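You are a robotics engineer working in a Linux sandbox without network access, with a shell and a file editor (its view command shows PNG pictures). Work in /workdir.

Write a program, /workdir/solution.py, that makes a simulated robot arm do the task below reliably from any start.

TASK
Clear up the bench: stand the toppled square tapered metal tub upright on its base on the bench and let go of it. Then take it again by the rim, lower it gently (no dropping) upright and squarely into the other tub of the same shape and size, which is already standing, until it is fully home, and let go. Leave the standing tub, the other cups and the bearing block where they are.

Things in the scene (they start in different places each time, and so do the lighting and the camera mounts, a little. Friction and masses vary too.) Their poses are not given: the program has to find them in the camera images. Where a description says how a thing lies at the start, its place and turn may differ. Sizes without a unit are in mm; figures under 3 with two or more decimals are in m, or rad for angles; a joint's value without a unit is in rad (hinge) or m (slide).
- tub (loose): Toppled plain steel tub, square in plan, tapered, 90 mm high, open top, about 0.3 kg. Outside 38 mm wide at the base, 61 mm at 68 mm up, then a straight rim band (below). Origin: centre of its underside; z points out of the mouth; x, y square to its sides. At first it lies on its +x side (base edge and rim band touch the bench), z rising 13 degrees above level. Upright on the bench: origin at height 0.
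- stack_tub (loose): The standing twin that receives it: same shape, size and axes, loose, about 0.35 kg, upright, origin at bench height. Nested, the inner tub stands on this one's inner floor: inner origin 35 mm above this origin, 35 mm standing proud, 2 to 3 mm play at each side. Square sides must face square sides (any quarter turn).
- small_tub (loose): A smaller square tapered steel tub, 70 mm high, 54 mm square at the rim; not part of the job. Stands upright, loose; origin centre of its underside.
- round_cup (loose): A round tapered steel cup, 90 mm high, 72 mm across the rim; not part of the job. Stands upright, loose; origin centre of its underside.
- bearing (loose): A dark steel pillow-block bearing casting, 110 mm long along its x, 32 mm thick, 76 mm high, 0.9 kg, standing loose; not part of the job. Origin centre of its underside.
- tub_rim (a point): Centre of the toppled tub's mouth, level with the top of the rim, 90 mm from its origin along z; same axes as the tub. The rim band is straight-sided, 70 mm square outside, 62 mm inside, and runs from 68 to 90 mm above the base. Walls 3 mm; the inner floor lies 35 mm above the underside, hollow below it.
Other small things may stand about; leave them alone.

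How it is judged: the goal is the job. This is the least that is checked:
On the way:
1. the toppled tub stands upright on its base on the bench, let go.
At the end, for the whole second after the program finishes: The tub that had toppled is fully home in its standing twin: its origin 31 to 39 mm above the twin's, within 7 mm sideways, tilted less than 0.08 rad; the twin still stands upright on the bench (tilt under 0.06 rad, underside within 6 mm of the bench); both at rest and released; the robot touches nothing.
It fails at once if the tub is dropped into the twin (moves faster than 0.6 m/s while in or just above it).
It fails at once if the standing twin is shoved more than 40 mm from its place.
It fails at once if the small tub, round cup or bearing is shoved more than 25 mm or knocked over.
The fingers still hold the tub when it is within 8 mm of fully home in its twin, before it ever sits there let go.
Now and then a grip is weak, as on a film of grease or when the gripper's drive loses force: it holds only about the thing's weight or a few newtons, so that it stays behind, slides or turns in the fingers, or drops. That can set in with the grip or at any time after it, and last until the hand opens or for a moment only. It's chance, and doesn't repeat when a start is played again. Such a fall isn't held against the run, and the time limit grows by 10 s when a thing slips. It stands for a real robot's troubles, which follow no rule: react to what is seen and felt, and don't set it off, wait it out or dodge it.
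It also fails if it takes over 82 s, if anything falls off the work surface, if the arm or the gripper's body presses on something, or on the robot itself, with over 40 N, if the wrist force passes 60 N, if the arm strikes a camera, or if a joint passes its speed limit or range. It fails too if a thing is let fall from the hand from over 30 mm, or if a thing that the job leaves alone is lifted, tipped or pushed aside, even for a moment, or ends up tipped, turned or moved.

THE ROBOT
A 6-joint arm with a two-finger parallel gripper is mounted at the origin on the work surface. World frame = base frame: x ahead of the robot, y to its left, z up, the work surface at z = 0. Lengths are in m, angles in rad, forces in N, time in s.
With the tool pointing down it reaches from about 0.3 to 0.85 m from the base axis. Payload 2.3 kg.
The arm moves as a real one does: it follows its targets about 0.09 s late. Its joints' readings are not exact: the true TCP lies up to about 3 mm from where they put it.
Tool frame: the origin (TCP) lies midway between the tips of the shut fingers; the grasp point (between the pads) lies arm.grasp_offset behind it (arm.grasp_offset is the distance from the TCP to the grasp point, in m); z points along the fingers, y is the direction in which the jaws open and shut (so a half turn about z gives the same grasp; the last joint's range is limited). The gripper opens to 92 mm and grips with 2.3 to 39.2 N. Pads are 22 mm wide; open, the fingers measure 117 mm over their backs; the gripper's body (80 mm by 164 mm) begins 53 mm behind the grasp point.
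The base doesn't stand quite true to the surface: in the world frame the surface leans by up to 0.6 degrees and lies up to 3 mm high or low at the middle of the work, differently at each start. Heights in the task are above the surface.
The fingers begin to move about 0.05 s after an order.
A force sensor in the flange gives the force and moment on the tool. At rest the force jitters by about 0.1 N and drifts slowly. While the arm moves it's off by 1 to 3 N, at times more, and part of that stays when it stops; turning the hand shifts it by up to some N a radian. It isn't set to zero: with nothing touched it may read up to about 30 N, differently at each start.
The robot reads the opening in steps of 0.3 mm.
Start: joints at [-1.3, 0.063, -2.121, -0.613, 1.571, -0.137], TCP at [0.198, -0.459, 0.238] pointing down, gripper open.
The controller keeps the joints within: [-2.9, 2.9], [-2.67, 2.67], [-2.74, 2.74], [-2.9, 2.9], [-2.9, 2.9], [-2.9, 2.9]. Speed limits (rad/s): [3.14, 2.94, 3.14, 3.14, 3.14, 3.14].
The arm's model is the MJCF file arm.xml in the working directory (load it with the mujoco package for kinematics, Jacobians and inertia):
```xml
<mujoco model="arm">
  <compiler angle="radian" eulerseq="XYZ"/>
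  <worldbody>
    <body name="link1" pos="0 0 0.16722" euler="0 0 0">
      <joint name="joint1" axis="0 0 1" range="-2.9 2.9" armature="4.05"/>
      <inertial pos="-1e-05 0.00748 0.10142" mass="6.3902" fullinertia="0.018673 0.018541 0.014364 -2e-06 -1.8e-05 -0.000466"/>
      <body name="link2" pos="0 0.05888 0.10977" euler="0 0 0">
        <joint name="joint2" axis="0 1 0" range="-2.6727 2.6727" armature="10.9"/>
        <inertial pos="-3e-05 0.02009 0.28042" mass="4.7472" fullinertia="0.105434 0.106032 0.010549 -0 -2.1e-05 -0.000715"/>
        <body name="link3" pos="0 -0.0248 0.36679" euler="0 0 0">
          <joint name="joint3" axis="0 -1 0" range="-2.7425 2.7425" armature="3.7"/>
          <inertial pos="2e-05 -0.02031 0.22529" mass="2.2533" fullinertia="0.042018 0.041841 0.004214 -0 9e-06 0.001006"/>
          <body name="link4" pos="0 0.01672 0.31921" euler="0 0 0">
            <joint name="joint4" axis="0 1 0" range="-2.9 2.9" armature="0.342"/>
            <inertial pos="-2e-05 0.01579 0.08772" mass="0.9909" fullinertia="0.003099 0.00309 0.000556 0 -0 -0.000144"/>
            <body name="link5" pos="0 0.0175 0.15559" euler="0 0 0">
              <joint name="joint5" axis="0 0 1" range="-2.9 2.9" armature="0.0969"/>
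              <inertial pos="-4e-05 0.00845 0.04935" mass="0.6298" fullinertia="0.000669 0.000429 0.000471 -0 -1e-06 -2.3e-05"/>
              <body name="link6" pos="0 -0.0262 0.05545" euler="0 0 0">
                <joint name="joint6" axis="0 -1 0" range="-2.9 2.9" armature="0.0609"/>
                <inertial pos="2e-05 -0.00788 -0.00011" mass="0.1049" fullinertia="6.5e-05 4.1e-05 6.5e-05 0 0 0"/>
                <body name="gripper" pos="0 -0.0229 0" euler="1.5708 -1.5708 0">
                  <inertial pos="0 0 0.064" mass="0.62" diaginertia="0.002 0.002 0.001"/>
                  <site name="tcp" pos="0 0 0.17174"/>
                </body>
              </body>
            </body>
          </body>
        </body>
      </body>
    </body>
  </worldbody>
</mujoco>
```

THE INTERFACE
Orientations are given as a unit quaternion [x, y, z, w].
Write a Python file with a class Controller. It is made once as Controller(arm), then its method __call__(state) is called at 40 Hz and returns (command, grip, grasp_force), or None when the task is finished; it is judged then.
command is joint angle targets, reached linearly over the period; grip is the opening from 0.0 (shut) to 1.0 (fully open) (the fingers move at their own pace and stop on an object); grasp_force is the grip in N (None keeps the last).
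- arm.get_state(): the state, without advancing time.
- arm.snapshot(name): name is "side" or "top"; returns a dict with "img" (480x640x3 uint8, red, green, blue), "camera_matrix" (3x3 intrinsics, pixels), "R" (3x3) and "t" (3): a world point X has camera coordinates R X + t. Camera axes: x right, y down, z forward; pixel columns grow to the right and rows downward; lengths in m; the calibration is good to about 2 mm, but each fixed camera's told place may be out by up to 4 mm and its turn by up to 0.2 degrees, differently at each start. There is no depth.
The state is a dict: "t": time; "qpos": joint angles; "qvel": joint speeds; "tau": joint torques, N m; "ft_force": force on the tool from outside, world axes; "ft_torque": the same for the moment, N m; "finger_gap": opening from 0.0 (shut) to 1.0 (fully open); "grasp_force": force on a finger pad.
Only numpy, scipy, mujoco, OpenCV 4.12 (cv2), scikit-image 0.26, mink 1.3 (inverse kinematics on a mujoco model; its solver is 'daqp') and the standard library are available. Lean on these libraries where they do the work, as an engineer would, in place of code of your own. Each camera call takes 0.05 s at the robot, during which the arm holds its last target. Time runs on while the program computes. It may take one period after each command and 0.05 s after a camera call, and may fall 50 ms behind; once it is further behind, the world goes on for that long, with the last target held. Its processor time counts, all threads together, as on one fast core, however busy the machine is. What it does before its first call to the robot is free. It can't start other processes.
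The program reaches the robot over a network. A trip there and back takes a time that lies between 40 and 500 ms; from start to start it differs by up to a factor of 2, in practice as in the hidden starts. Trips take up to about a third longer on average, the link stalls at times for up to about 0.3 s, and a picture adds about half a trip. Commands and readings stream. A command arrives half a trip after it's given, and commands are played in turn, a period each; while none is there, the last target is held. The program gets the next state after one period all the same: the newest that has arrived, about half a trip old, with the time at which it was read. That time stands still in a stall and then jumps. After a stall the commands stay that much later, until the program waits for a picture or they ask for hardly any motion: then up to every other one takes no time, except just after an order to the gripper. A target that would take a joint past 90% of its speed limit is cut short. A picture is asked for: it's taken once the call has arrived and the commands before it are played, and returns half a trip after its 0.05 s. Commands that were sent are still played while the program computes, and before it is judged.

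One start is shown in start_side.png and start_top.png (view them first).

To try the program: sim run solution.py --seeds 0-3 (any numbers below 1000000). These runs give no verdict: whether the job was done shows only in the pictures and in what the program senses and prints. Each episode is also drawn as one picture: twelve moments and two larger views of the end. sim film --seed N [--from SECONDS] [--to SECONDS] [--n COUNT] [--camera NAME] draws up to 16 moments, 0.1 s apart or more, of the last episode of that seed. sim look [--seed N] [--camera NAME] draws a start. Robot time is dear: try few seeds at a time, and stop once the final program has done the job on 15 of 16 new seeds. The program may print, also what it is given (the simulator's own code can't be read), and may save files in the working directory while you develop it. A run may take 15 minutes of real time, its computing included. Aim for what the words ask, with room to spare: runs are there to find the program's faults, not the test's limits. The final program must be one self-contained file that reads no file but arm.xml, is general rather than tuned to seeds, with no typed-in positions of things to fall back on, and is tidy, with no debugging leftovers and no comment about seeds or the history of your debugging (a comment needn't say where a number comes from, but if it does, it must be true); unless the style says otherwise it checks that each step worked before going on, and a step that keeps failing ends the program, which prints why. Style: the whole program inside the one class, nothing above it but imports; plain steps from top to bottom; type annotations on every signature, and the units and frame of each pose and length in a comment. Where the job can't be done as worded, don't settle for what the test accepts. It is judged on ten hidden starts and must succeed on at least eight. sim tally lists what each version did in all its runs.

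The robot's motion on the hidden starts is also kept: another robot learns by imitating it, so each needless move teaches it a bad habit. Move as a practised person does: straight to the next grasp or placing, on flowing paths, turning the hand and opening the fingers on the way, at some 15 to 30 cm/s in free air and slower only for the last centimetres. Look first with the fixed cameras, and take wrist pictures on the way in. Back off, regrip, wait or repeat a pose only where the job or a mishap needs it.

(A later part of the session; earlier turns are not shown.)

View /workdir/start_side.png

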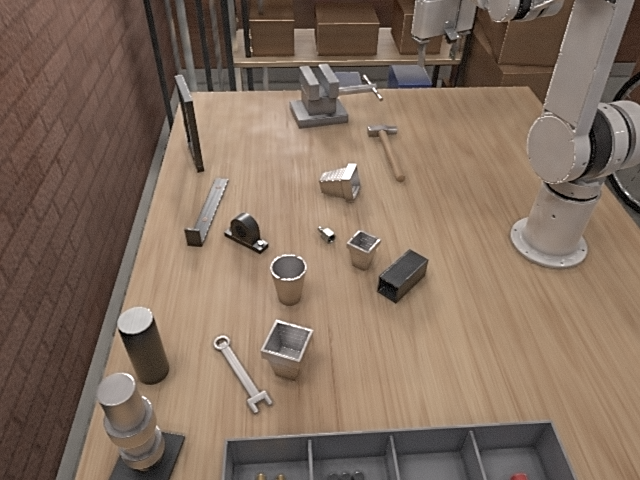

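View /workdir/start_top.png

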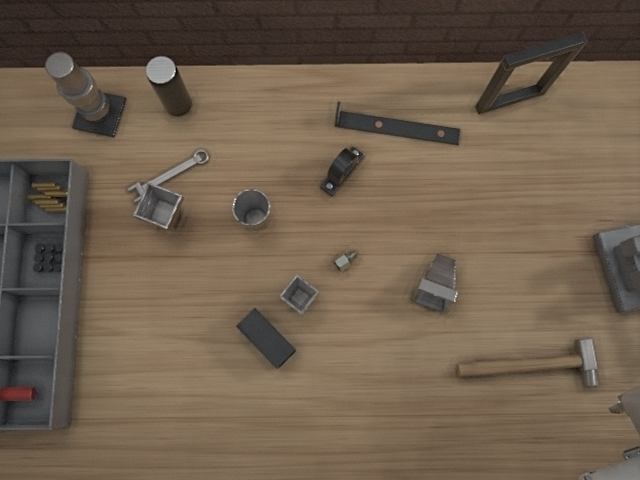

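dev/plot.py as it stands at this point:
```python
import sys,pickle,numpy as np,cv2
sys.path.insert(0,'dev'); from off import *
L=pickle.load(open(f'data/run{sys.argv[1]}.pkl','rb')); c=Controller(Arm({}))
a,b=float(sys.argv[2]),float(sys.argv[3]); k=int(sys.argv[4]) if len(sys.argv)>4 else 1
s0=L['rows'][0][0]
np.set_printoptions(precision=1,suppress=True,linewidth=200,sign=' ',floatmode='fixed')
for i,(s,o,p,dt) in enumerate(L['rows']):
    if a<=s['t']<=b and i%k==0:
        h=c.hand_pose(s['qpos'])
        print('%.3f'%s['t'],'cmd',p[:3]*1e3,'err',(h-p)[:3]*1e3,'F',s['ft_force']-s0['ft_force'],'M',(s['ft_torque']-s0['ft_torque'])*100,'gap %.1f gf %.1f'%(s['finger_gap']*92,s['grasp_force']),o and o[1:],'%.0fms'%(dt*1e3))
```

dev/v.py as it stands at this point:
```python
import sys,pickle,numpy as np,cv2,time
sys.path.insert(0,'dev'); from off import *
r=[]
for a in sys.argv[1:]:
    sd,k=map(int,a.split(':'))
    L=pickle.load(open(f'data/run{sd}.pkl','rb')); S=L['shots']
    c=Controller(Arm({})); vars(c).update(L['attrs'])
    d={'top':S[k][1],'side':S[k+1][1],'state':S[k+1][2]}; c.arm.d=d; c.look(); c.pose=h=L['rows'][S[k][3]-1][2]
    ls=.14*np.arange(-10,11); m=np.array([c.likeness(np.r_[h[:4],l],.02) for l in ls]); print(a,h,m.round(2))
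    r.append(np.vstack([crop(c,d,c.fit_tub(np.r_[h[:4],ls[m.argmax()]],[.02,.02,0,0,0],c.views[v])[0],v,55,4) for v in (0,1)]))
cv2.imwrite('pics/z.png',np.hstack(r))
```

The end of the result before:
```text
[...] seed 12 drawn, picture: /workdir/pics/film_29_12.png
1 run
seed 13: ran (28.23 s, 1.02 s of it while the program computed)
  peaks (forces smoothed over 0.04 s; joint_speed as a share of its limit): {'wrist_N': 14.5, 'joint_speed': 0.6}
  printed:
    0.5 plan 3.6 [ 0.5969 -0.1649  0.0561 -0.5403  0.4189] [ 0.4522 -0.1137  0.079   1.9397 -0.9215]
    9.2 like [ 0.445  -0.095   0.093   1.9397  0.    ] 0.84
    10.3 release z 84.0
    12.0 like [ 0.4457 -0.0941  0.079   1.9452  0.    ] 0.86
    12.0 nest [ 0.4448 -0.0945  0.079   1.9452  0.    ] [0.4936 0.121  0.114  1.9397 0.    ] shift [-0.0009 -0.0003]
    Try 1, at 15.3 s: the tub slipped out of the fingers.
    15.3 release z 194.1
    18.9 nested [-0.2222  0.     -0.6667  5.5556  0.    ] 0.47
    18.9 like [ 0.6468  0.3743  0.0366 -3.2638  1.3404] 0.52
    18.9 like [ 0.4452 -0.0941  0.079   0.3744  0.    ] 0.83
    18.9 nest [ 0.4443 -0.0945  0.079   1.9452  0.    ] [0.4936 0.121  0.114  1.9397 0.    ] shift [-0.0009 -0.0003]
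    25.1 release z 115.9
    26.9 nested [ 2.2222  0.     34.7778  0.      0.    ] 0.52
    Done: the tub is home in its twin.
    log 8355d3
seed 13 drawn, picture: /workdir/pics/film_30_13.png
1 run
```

```bash
cd /workdir; python dev/plot.py 12 13.3 14.7 1 | cut -c1-150; python dev/v.py 9:2 9:4 9:6; python dev/plot.py 13 13.5 15.4 4 | cut -c1-150
```

View /workdir/pics/z.png

View /workdir/pics/film_28_11.png

```text
13.317 cmd [ 475.2   90.9  193.6] err [  1.1 -70.6  -5.0] F [ 0.6  1.5 -3.3] M [ 1.7 -0.6  6.3] gap 70.2 gf 21.0 (0.0, 21.0) 0ms
13.342 cmd [ 475.2   96.0  193.0] err [  1.2 -70.9  -1.9] F [ 0.5  1.5 -2.5] M [ 3.4 -4.1  4.5] gap 70.2 gf 21.0 (0.0, 21.0) 0ms
13.367 cmd [ 475.2  100.8  192.1] err [  1.2 -70.5   1.0] F [ 0.5  1.5 -2.1] M [ 2.7 -3.1  4.1] gap 70.2 gf 21.0 (0.0, 21.0) 0ms
13.392 cmd [ 475.1  105.2  190.9] err [  1.2 -69.4   3.8] F [-0.3  1.4 -2.3] M [ 4.4 -2.5  5.2] gap 70.2 gf 21.0 (0.0, 21.0) 0ms
13.417 cmd [ 475.1  109.1  189.3] err [  1.2 -67.7   6.4] F [-0.2  1.0 -2.6] M [ 5.2 -2.6  4.2] gap 70.2 gf 21.0 (0.0, 21.0) 0ms
13.442 cmd [ 475.1  112.6  187.3] err [  1.1 -65.3   9.0] F [ 0.1  0.9 -2.5] M [ 6.4 -2.1  4.9] gap 70.2 gf 21.0 (0.0, 21.0) 0ms
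13.467 cmd [ 475.1  115.6  184.9] err [  1.0 -62.3  11.6] F [-0.5  0.7 -2.6] M [ 5.8 -4.4  4.1] gap 70.2 gf 21.0 (0.0, 21.0) 0ms
13.492 cmd [ 475.1  118.2  182.2] err [  0.8 -58.7  14.3] F [-0.3  0.5 -2.9] M [ 8.3 -3.6  4.9] gap 70.2 gf 21.0 (0.0, 21.0) 0ms
13.517 cmd [ 475.1  120.3  179.1] err [  0.5 -54.8  17.1] F [-0.2  0.2 -2.8] M [ 9.3 -3.6  6.0] gap 70.2 gf 21.0 (0.0, 21.0) 0ms
13.542 cmd [ 475.1  121.9  175.8] err [  0.3 -50.3  20.0] F [-0.9  0.2 -2.3] M [10.7 -2.4  6.1] gap 70.2 gf 21.0 (0.0, 21.0) 0ms
13.567 cmd [ 475.1  123.1  172.3] err [  0.1 -45.6  23.1] F [ 0.7  1.0 -2.7] M [12.8 -0.9  5.0] gap 70.2 gf 21.0 (0.0, 21.0) 0ms
13.592 cmd [ 475.1  123.9  168.6] err [ -0.1 -40.7  26.3] F [ 0.8  1.8 -2.6] M [12.7 -4.4  5.4] gap 70.2 gf 21.0 (0.0, 21.0) 0ms
13.617 cmd [ 475.1  124.4  164.7] err [ -0.3 -35.7  29.5] F [ 0.3  1.8 -2.2] M [13.9 -4.4  6.6] gap 70.2 gf 21.0 (0.0, 21.0) 0ms
13.642 cmd [ 475.1  124.7  160.8] err [ -0.5 -30.7  32.7] F [-1.0  1.7 -3.6] M [14.9 -0.4  4.9] gap 70.2 gf 21.0 (0.0, 21.0) 0ms
13.667 cmd [ 475.1  124.7  156.9] err [ -0.5 -25.9  35.7] F [-1.3  0.9 -3.1] M [17.8 -1.2  4.9] gap 70.2 gf 21.0 (0.0, 21.0) 0ms
13.692 cmd [ 475.1  124.7  153.1] err [ -0.4 -21.4  38.6] F [-1.5  1.0 -1.4] M [16.5 -4.1  4.9] gap 70.2 gf 21.0 (0.0, 21.0) 0ms
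13.717 cmd [ 475.1  124.7  149.4] err [ -0.1 -17.3  41.2] F [-1.2  1.0 -1.4] M [17.1 -4.3  6.2] gap 70.2 gf 21.0 (0.0, 21.0) 0ms
13.742 cmd [ 475.1  124.7  145.9] err [  0.2 -13.7  43.2] F [-0.0  0.7 -1.3] M [14.6 -1.6  6.9] gap 70.2 gf 21.0 (0.0, 21.0) 0ms
13.767 cmd [ 475.1  124.7  142.6] err [  0.5 -10.4  44.6] F [-0.5  1.5 -2.1] M [15.5 -2.2  5.9] gap 70.2 gf 21.0 (0.0, 21.0) 0ms
13.792 cmd [ 475.1  124.7  139.6] err [ 0.9 -7.7 45.4] F [-0.9  1.3 -1.2] M [17.2 -4.7  4.2] gap 70.2 gf 21.0 (0.0, 21.0) 0ms
13.817 cmd [ 475.1  124.7  136.9] err [ 1.3 -5.4 45.5] F [-0.1  1.9 -1.0] M [13.8 -7.0  5.3] gap 70.2 gf 21.0 (0.0, 21.0) 0ms
13.842 cmd [ 475.1  124.7  134.5] err [ 1.6 -3.6 44.8] F [-0.3  1.6 -0.9] M [16.8 -4.9  3.8] gap 70.2 gf 21.0 (0.0, 21.0) 0ms
13.867 cmd [ 475.1  124.7  132.6] err [ 1.7 -2.3 43.3] F [ 0.3  1.8 -1.1] M [12.5 -9.3  3.9] gap 70.2 gf 2.4 (0.0, 21.0) 0ms
13.892 cmd [ 475.1  124.7  131.0] err [ 1.7 -1.4 41.0] F [-0.5  2.1 -0.6] M [17.3 -6.8  4.9] gap 70.2 gf 2.3 (0.0, 21.0) 0ms
13.917 cmd [ 475.1  124.7  129.8] err [ 1.5 -0.8 38.2] F [-0.6  1.9  1.3] M [ 7.1 -2.9  6.0] gap 70.5 gf 0.0 (0.0, 21.0) 0ms
13.942 cmd [ 475.1  124.7  128.9] err [ 1.4 -0.5 34.9] F [-0.3  1.9  0.6] M [ 9.5 -4.9  4.9] gap 71.8 gf 0.0 (0.0, 21.0) 0ms
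13.967 cmd [ 475.1  124.7  128.4] err [ 1.3 -0.5 31.2] F [ 0.3  1.6  0.2] M [ 8.2 -5.6  5.0] gap 73.7 gf 0.0 (0.0, 21.0) 0ms
13.992 cmd [ 475.1  124.7  128.1] err [ 1.1 -0.5 27.3] F [-0.2  1.6  0.4] M [ 4.9 -5.7  5.6] gap 75.7 gf 0.0 (0.0, 21.0) 0ms
14.017 cmd [ 475.1  124.7  128.0] err [ 0.8 -0.5 23.2] F [ 0.6  1.7  0.2] M [ 5.4 -3.1  6.7] gap 76.6 gf 0.0 (0.0, 21.0) 0ms
14.042 cmd [ 475.1  124.7  128.0] err [ 0.5 -0.5 19.3] F [ 0.8  1.8  0.1] M [ 5.7 -2.2  7.4] gap 75.7 gf 0.0 (0.0, 21.0) 0ms
14.067 cmd [ 475.1  124.7  128.0] err [ 0.2 -0.6 15.5] F [ 2.6  0.5 -0.3] M [-19.6 -37.4   1.2] gap 74.1 gf 1.2 (0.0, 21.0) 0ms
14.092 cmd [ 475.1  124.7  128.0] err [-0.0 -0.6 12.0] F [ 0.4  2.1  0.6] M [ 7.1 -2.1  7.0] gap 71.8 gf 0.0 (0.0, 21.0) 0ms
14.117 cmd [ 475.1  124.7  136.9] err [-0.1 -0.6  0.0] F [ 1.5  4.4  4.8] M [ 23.2 -44.7   6.7] gap 68.9 gf 2.5 (0.0, 21.0) 0ms
14.142 cmd [ 475.1  124.7  136.9] err [ 0.6 -0.3 -1.6] F [-13.1   3.8  46.8] M [  49.2  322.6    5.7] gap 67.0 gf 29.2 (1.0, 21.0) 0ms
14.167 cmd [ 475.1  124.7  136.9] err [ 2.6  0.0 -1.7] F [-11.9   2.0  51.5] M [  31.7  310.9    6.4] gap 67.0 gf 31.5 (1.0, 21.0) 0ms
14.192 cmd [ 475.1  124.7  136.9] err [ 4.1  0.3 -1.6] F [-13.4   2.0  50.1] M [  46.8  368.2   10.7] gap 66.7 gf 33.8 (1.0, 21.0) 0ms
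14.217 cmd [ 475.1  124.7  136.9] err [ 5.2  0.5 -1.6] F [-14.0   2.3  56.2] M [  48.4  401.3    6.7] gap 66.7 gf 36.7 (1.0, 21.0) 1ms
14.242 cmd [ 475.1  124.7  136.9] err [ 5.8  0.6 -1.6] F [-15.4   2.4  56.3] M [  54.4  422.0    8.9] gap 66.4 gf 37.0 (1.0, 21.0) 0ms
14.267 cmd [ 475.1  124.7  136.9] err [ 6.3  0.7 -1.5] F [-16.0   1.9  55.4] M [  48.1  421.4   11.0] gap 66.0 gf 36.3 (1.0, 21.0) 0ms
14.292 cmd [ 475.1  124.7  136.9] err [ 6.5  0.7 -1.4] F [-13.5   2.4  50.5] M [  44.3  345.9    7.3] gap 65.4 gf 34.4 (1.0, 21.0) 0ms
14.317 cmd [ 475.1  124.7  136.9] err [ 6.5  0.7 -1.3] F [-13.4   2.1  47.2] M [  31.0  324.6    6.6] gap 65.4 gf 33.2 (1.0, 21.0) 0ms
14.342 cmd [ 475.1  124.7  136.9] err [ 6.5  0.7 -1.3] F [-13.1   2.4  46.7] M [  35.7  328.3    9.5] gap 65.4 gf 32.9 (1.0, 21.0) 1ms
14.367 cmd [ 475.1  124.7  136.9] err [ 6.2  0.5 -1.2] F [-4.6  1.0 35.0] M [  2.1  95.8   8.8] gap 65.1 gf 28.9 (1.0, 21.0) 0ms
14.392 cmd [ 475.1  124.7  136.9] err [ 5.3 -0.1 -0.9] F [  3.9   0.5  19.5] M [ -20.4 -127.1    6.2] gap 65.1 gf 9.6 (1.0, 21.0) 0ms
14.417 cmd [ 475.1  124.7  136.9] err [ 4.0 -0.4 -0.4] F [ 0.9  1.1  4.2] M [  0.8 -44.4   7.0] gap 66.7 gf 2.5 (1.0, 21.0) 0ms
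14.442 cmd [ 475.1  124.7  136.9] err [ 2.7 -0.4  0.2] F [-0.2  1.7 -0.3] M [ 9.7 -1.6  5.0] gap 68.6 gf 0.1 (1.0, 21.0) 0ms
14.467 cmd [ 475.1  124.7  136.9] err [ 1.9 -0.5  1.0] F [-0.3  1.8  0.1] M [ 6.4  0.8  6.0] gap 71.2 gf 0.0 (1.0, 21.0) 1ms
14.492 cmd [ 475.1  124.7  136.9] err [ 1.8 -0.5  2.0] F [-0.8  1.6  0.4] M [ 7.0 -1.6  5.5] gap 74.1 gf 0.0 (1.0, 21.0) 0ms
14.517 cmd [ 475.1  124.7  136.9] err [ 1.9 -0.5  2.7] F [-0.5  1.6  0.7] M [ 6.6 -3.6  6.3] gap 77.3 gf 0.0 (1.0, 21.0) 17ms
14.542 cmd [ 475.1  124.7  137.1] err [ 1.9 -0.5  2.8] F [-0.4  1.5  0.2] M [ 8.0 -1.7  5.7] gap 80.5 gf 0.0 (1.0, 21.0) 0ms
14.567 cmd [ 475.1  124.7  137.4] err [ 1.7 -0.5  2.3] F [-0.0  1.6 -0.2] M [ 5.5 -2.5  6.0] gap 83.7 gf 0.0 (1.0, 21.0) 0ms
14.592 cmd [ 475.1  124.7  138.0] err [ 1.5 -0.5  1.3] F [-0.1  1.8  0.1] M [ 7.0 -2.6  6.1] gap 86.6 gf 0.0 (1.0, 21.0) 0ms
14.617 cmd [ 475.1  124.7  138.9] err [ 1.2 -0.5 -0.1] F [-0.1  1.7  0.4] M [ 6.1 -2.3  6.7] gap 88.8 gf 0.0 (1.0, 21.0) 0ms
14.642 cmd [ 475.1  124.7  140.2] err [ 1.0 -0.5 -1.9] F [ 0.0  2.1  0.2] M [ 5.3 -1.7  7.6] gap 90.1 gf 0.0 (1.0, 21.0) 0ms
14.667 cmd [ 475.1  124.7  141.8] err [ 0.7 -0.6 -4.1] F [ 0.1  2.0 -0.6] M [ 5.7  0.7  8.0] gap 91.1 gf 0.0 (1.0, 21.0) 0ms
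14.692 cmd [ 475.1  124.7  143.8] err [ 0.5 -0.6 -6.6] F [-0.2  1.9 -0.2] M [ 6.1 -1.3  7.3] gap 91.4 gf 0.0 (1.0, 21.0) 0ms
9:2 [ 0.43  -0.125  0.093  0.764 -0.642] [0.56 0.54 0.53 0.57 0.54 0.67 0.71 0.65 0.62 0.62 0.61 0.6  0.6  0.62 0.6  0.6  0.56 0.49 0.47 0.35 0.32]
9:4 [ 0.43  -0.125  0.107  0.764 -0.082] [0.49 0.52 0.54 0.47 0.43 0.5  0.55 0.54 0.63 0.64 0.61 0.64 0.62 0.65 0.65 0.56 0.55 0.5  0.52 0.53 0.48]
9:6 [ 0.43  -0.125  0.107  0.764 -0.642] [0.56 0.55 0.54 0.57 0.54 0.67 0.7  0.65 0.62 0.62 0.61 0.59 0.58 0.6  0.6  0.59 0.53 0.52 0.48 0.34 0.32]
13.533 cmd [444.8 -94.5  79.0] err [-0.6 -3.4  1.3] F [ 9.3 -1.8 -0.4] M [-52.8 -25.7  88.6] gap 92.0 gf 0.0 (1.0, 21.0) 0ms
13.633 cmd [444.8 -94.5  79.0] err [-1.9 -0.7 -1.0] F [ 9.2 -1.8 -0.6] M [-56.3 -24.6  87.3] gap 92.0 gf 0.0 (0.0, 21.0) 2ms
13.733 cmd [444.8 -94.5  79.0] err [-1.9  0.2 -1.7] F [ 9.0 -1.1  0.3] M [-56.9 -23.0  88.3] gap 92.0 gf 0.0 (0.0, 21.0) 1ms
13.833 cmd [444.8 -94.5  79.0] err [-1.0 -0.1 -0.8] F [ 9.4 -1.7  0.2] M [-59.2 -24.5  88.1] gap 92.0 gf 0.0 (0.0, 21.0) 0ms
13.933 cmd [444.8 -94.5  79.0] err [-0.8 -0.3 -0.3] F [ 8.8 -1.7  0.0] M [-59.2 -24.4  86.5] gap 84.0 gf 0.0 (0.0, 21.0) 2ms
14.033 cmd [444.8 -94.5  79.0] err [-0.5 -0.3 -0.0] F [ 10.8   0.3   1.2] M [-32.8 -56.9  87.5] gap 71.5 gf 0.8 (0.0, 21.0) 0ms
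14.133 cmd [444.8 -94.5  79.0] err [-0.4 -0.3 -0.0] F [ 8.4 -1.8 -1.3] M [-67.2 -11.1  88.6] gap 69.9 gf 21.0 (0.0, 21.0) 30ms
14.233 cmd [444.8 -94.5  81.1] err [-0.4 -0.2 -2.1] F [ 8.7 -1.4 -2.3] M [-62.2 -18.6  87.5] gap 69.9 gf 21.0 (0.0, 21.0) 0ms
14.333 cmd [444.8 -94.5  89.3] err [ -0.3  -0.1 -10.2] F [ 8.8 -1.7 -2.9] M [-58.7 -22.1  87.5] gap 70.2 gf 2.3 (0.0, 21.0) 0ms
14.433 cmd [444.8 -94.5 104.5] err [  0.1  -0.2 -25.2] F [ 9.2 -1.4 -0.1] M [-58.1 -23.9  88.8] gap 75.0 gf 0.0 (0.0, 21.0) 0ms
14.533 cmd [444.8 -94.5 125.0] err [ -0.5   0.1 -44.3] F [ 9.5 -1.5 -1.3] M [-57.6 -24.6  88.5] gap 77.9 gf 0.0 (0.0, 21.0) 0ms
14.633 cmd [445.0 -93.4 147.5] err [ -1.8  -0.6 -59.4] F [ 9.6 -1.6 -1.4] M [-57.0 -24.7  88.7] gap 78.2 gf 0.0 (0.0, 21.0) 0ms
14.733 cmd [446.5 -86.9 168.1] err [ -3.3  -7.1 -64.0] F [ 8.6 -0.8  0.1] M [-58.8 -24.2  87.7] gap 78.2 gf 0.0 (0.0, 21.0) 0ms
14.833 cmd [449.9 -72.0 183.5] err [ -6.0 -22.2 -57.0] F [ 8.2 -1.9 -0.1] M [-58.0 -23.1  87.5] gap 78.2 gf 0.0 (0.0, 21.0) 0ms
14.933 cmd [455.2 -48.6 191.8] err [ -9.9 -44.3 -40.7] F [ 8.9 -3.0  0.7] M [-61.6 -22.6  86.7] gap 75.3 gf 0.0 (0.0, 21.0) 0ms
15.033 cmd [462.0 -18.6 194.0] err [-14.0 -67.4 -20.6] F [ 8.8 -2.5 -0.0] M [-63.1 -22.5  87.9] gap 64.1 gf 0.0 (0.0, 21.0) 0ms
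15.133 cmd [ 468.3    9.3  194.1] err [-16.1 -79.8  -4.7] F [ 8.7 -1.9  0.5] M [-63.1 -22.0  87.5] gap 51.0 gf 0.0 (0.0, 21.0) 0ms
15.233 cmd [ 471.7   24.1  194.1] err [-13.8 -70.3   3.1] F [ 8.3 -2.4  1.1] M [-63.0 -22.7  87.5] gap 37.8 gf 0.0 (0.0, 21.0) 1ms
15.333 cmd [ 472.2   26.5  194.1] err [ -8.1 -42.1   4.1] F [ 9.1 -1.5  1.7] M [-56.0 -24.0  87.8] gap 24.7 gf 0.0 (1.0, 21.0) 0ms
```

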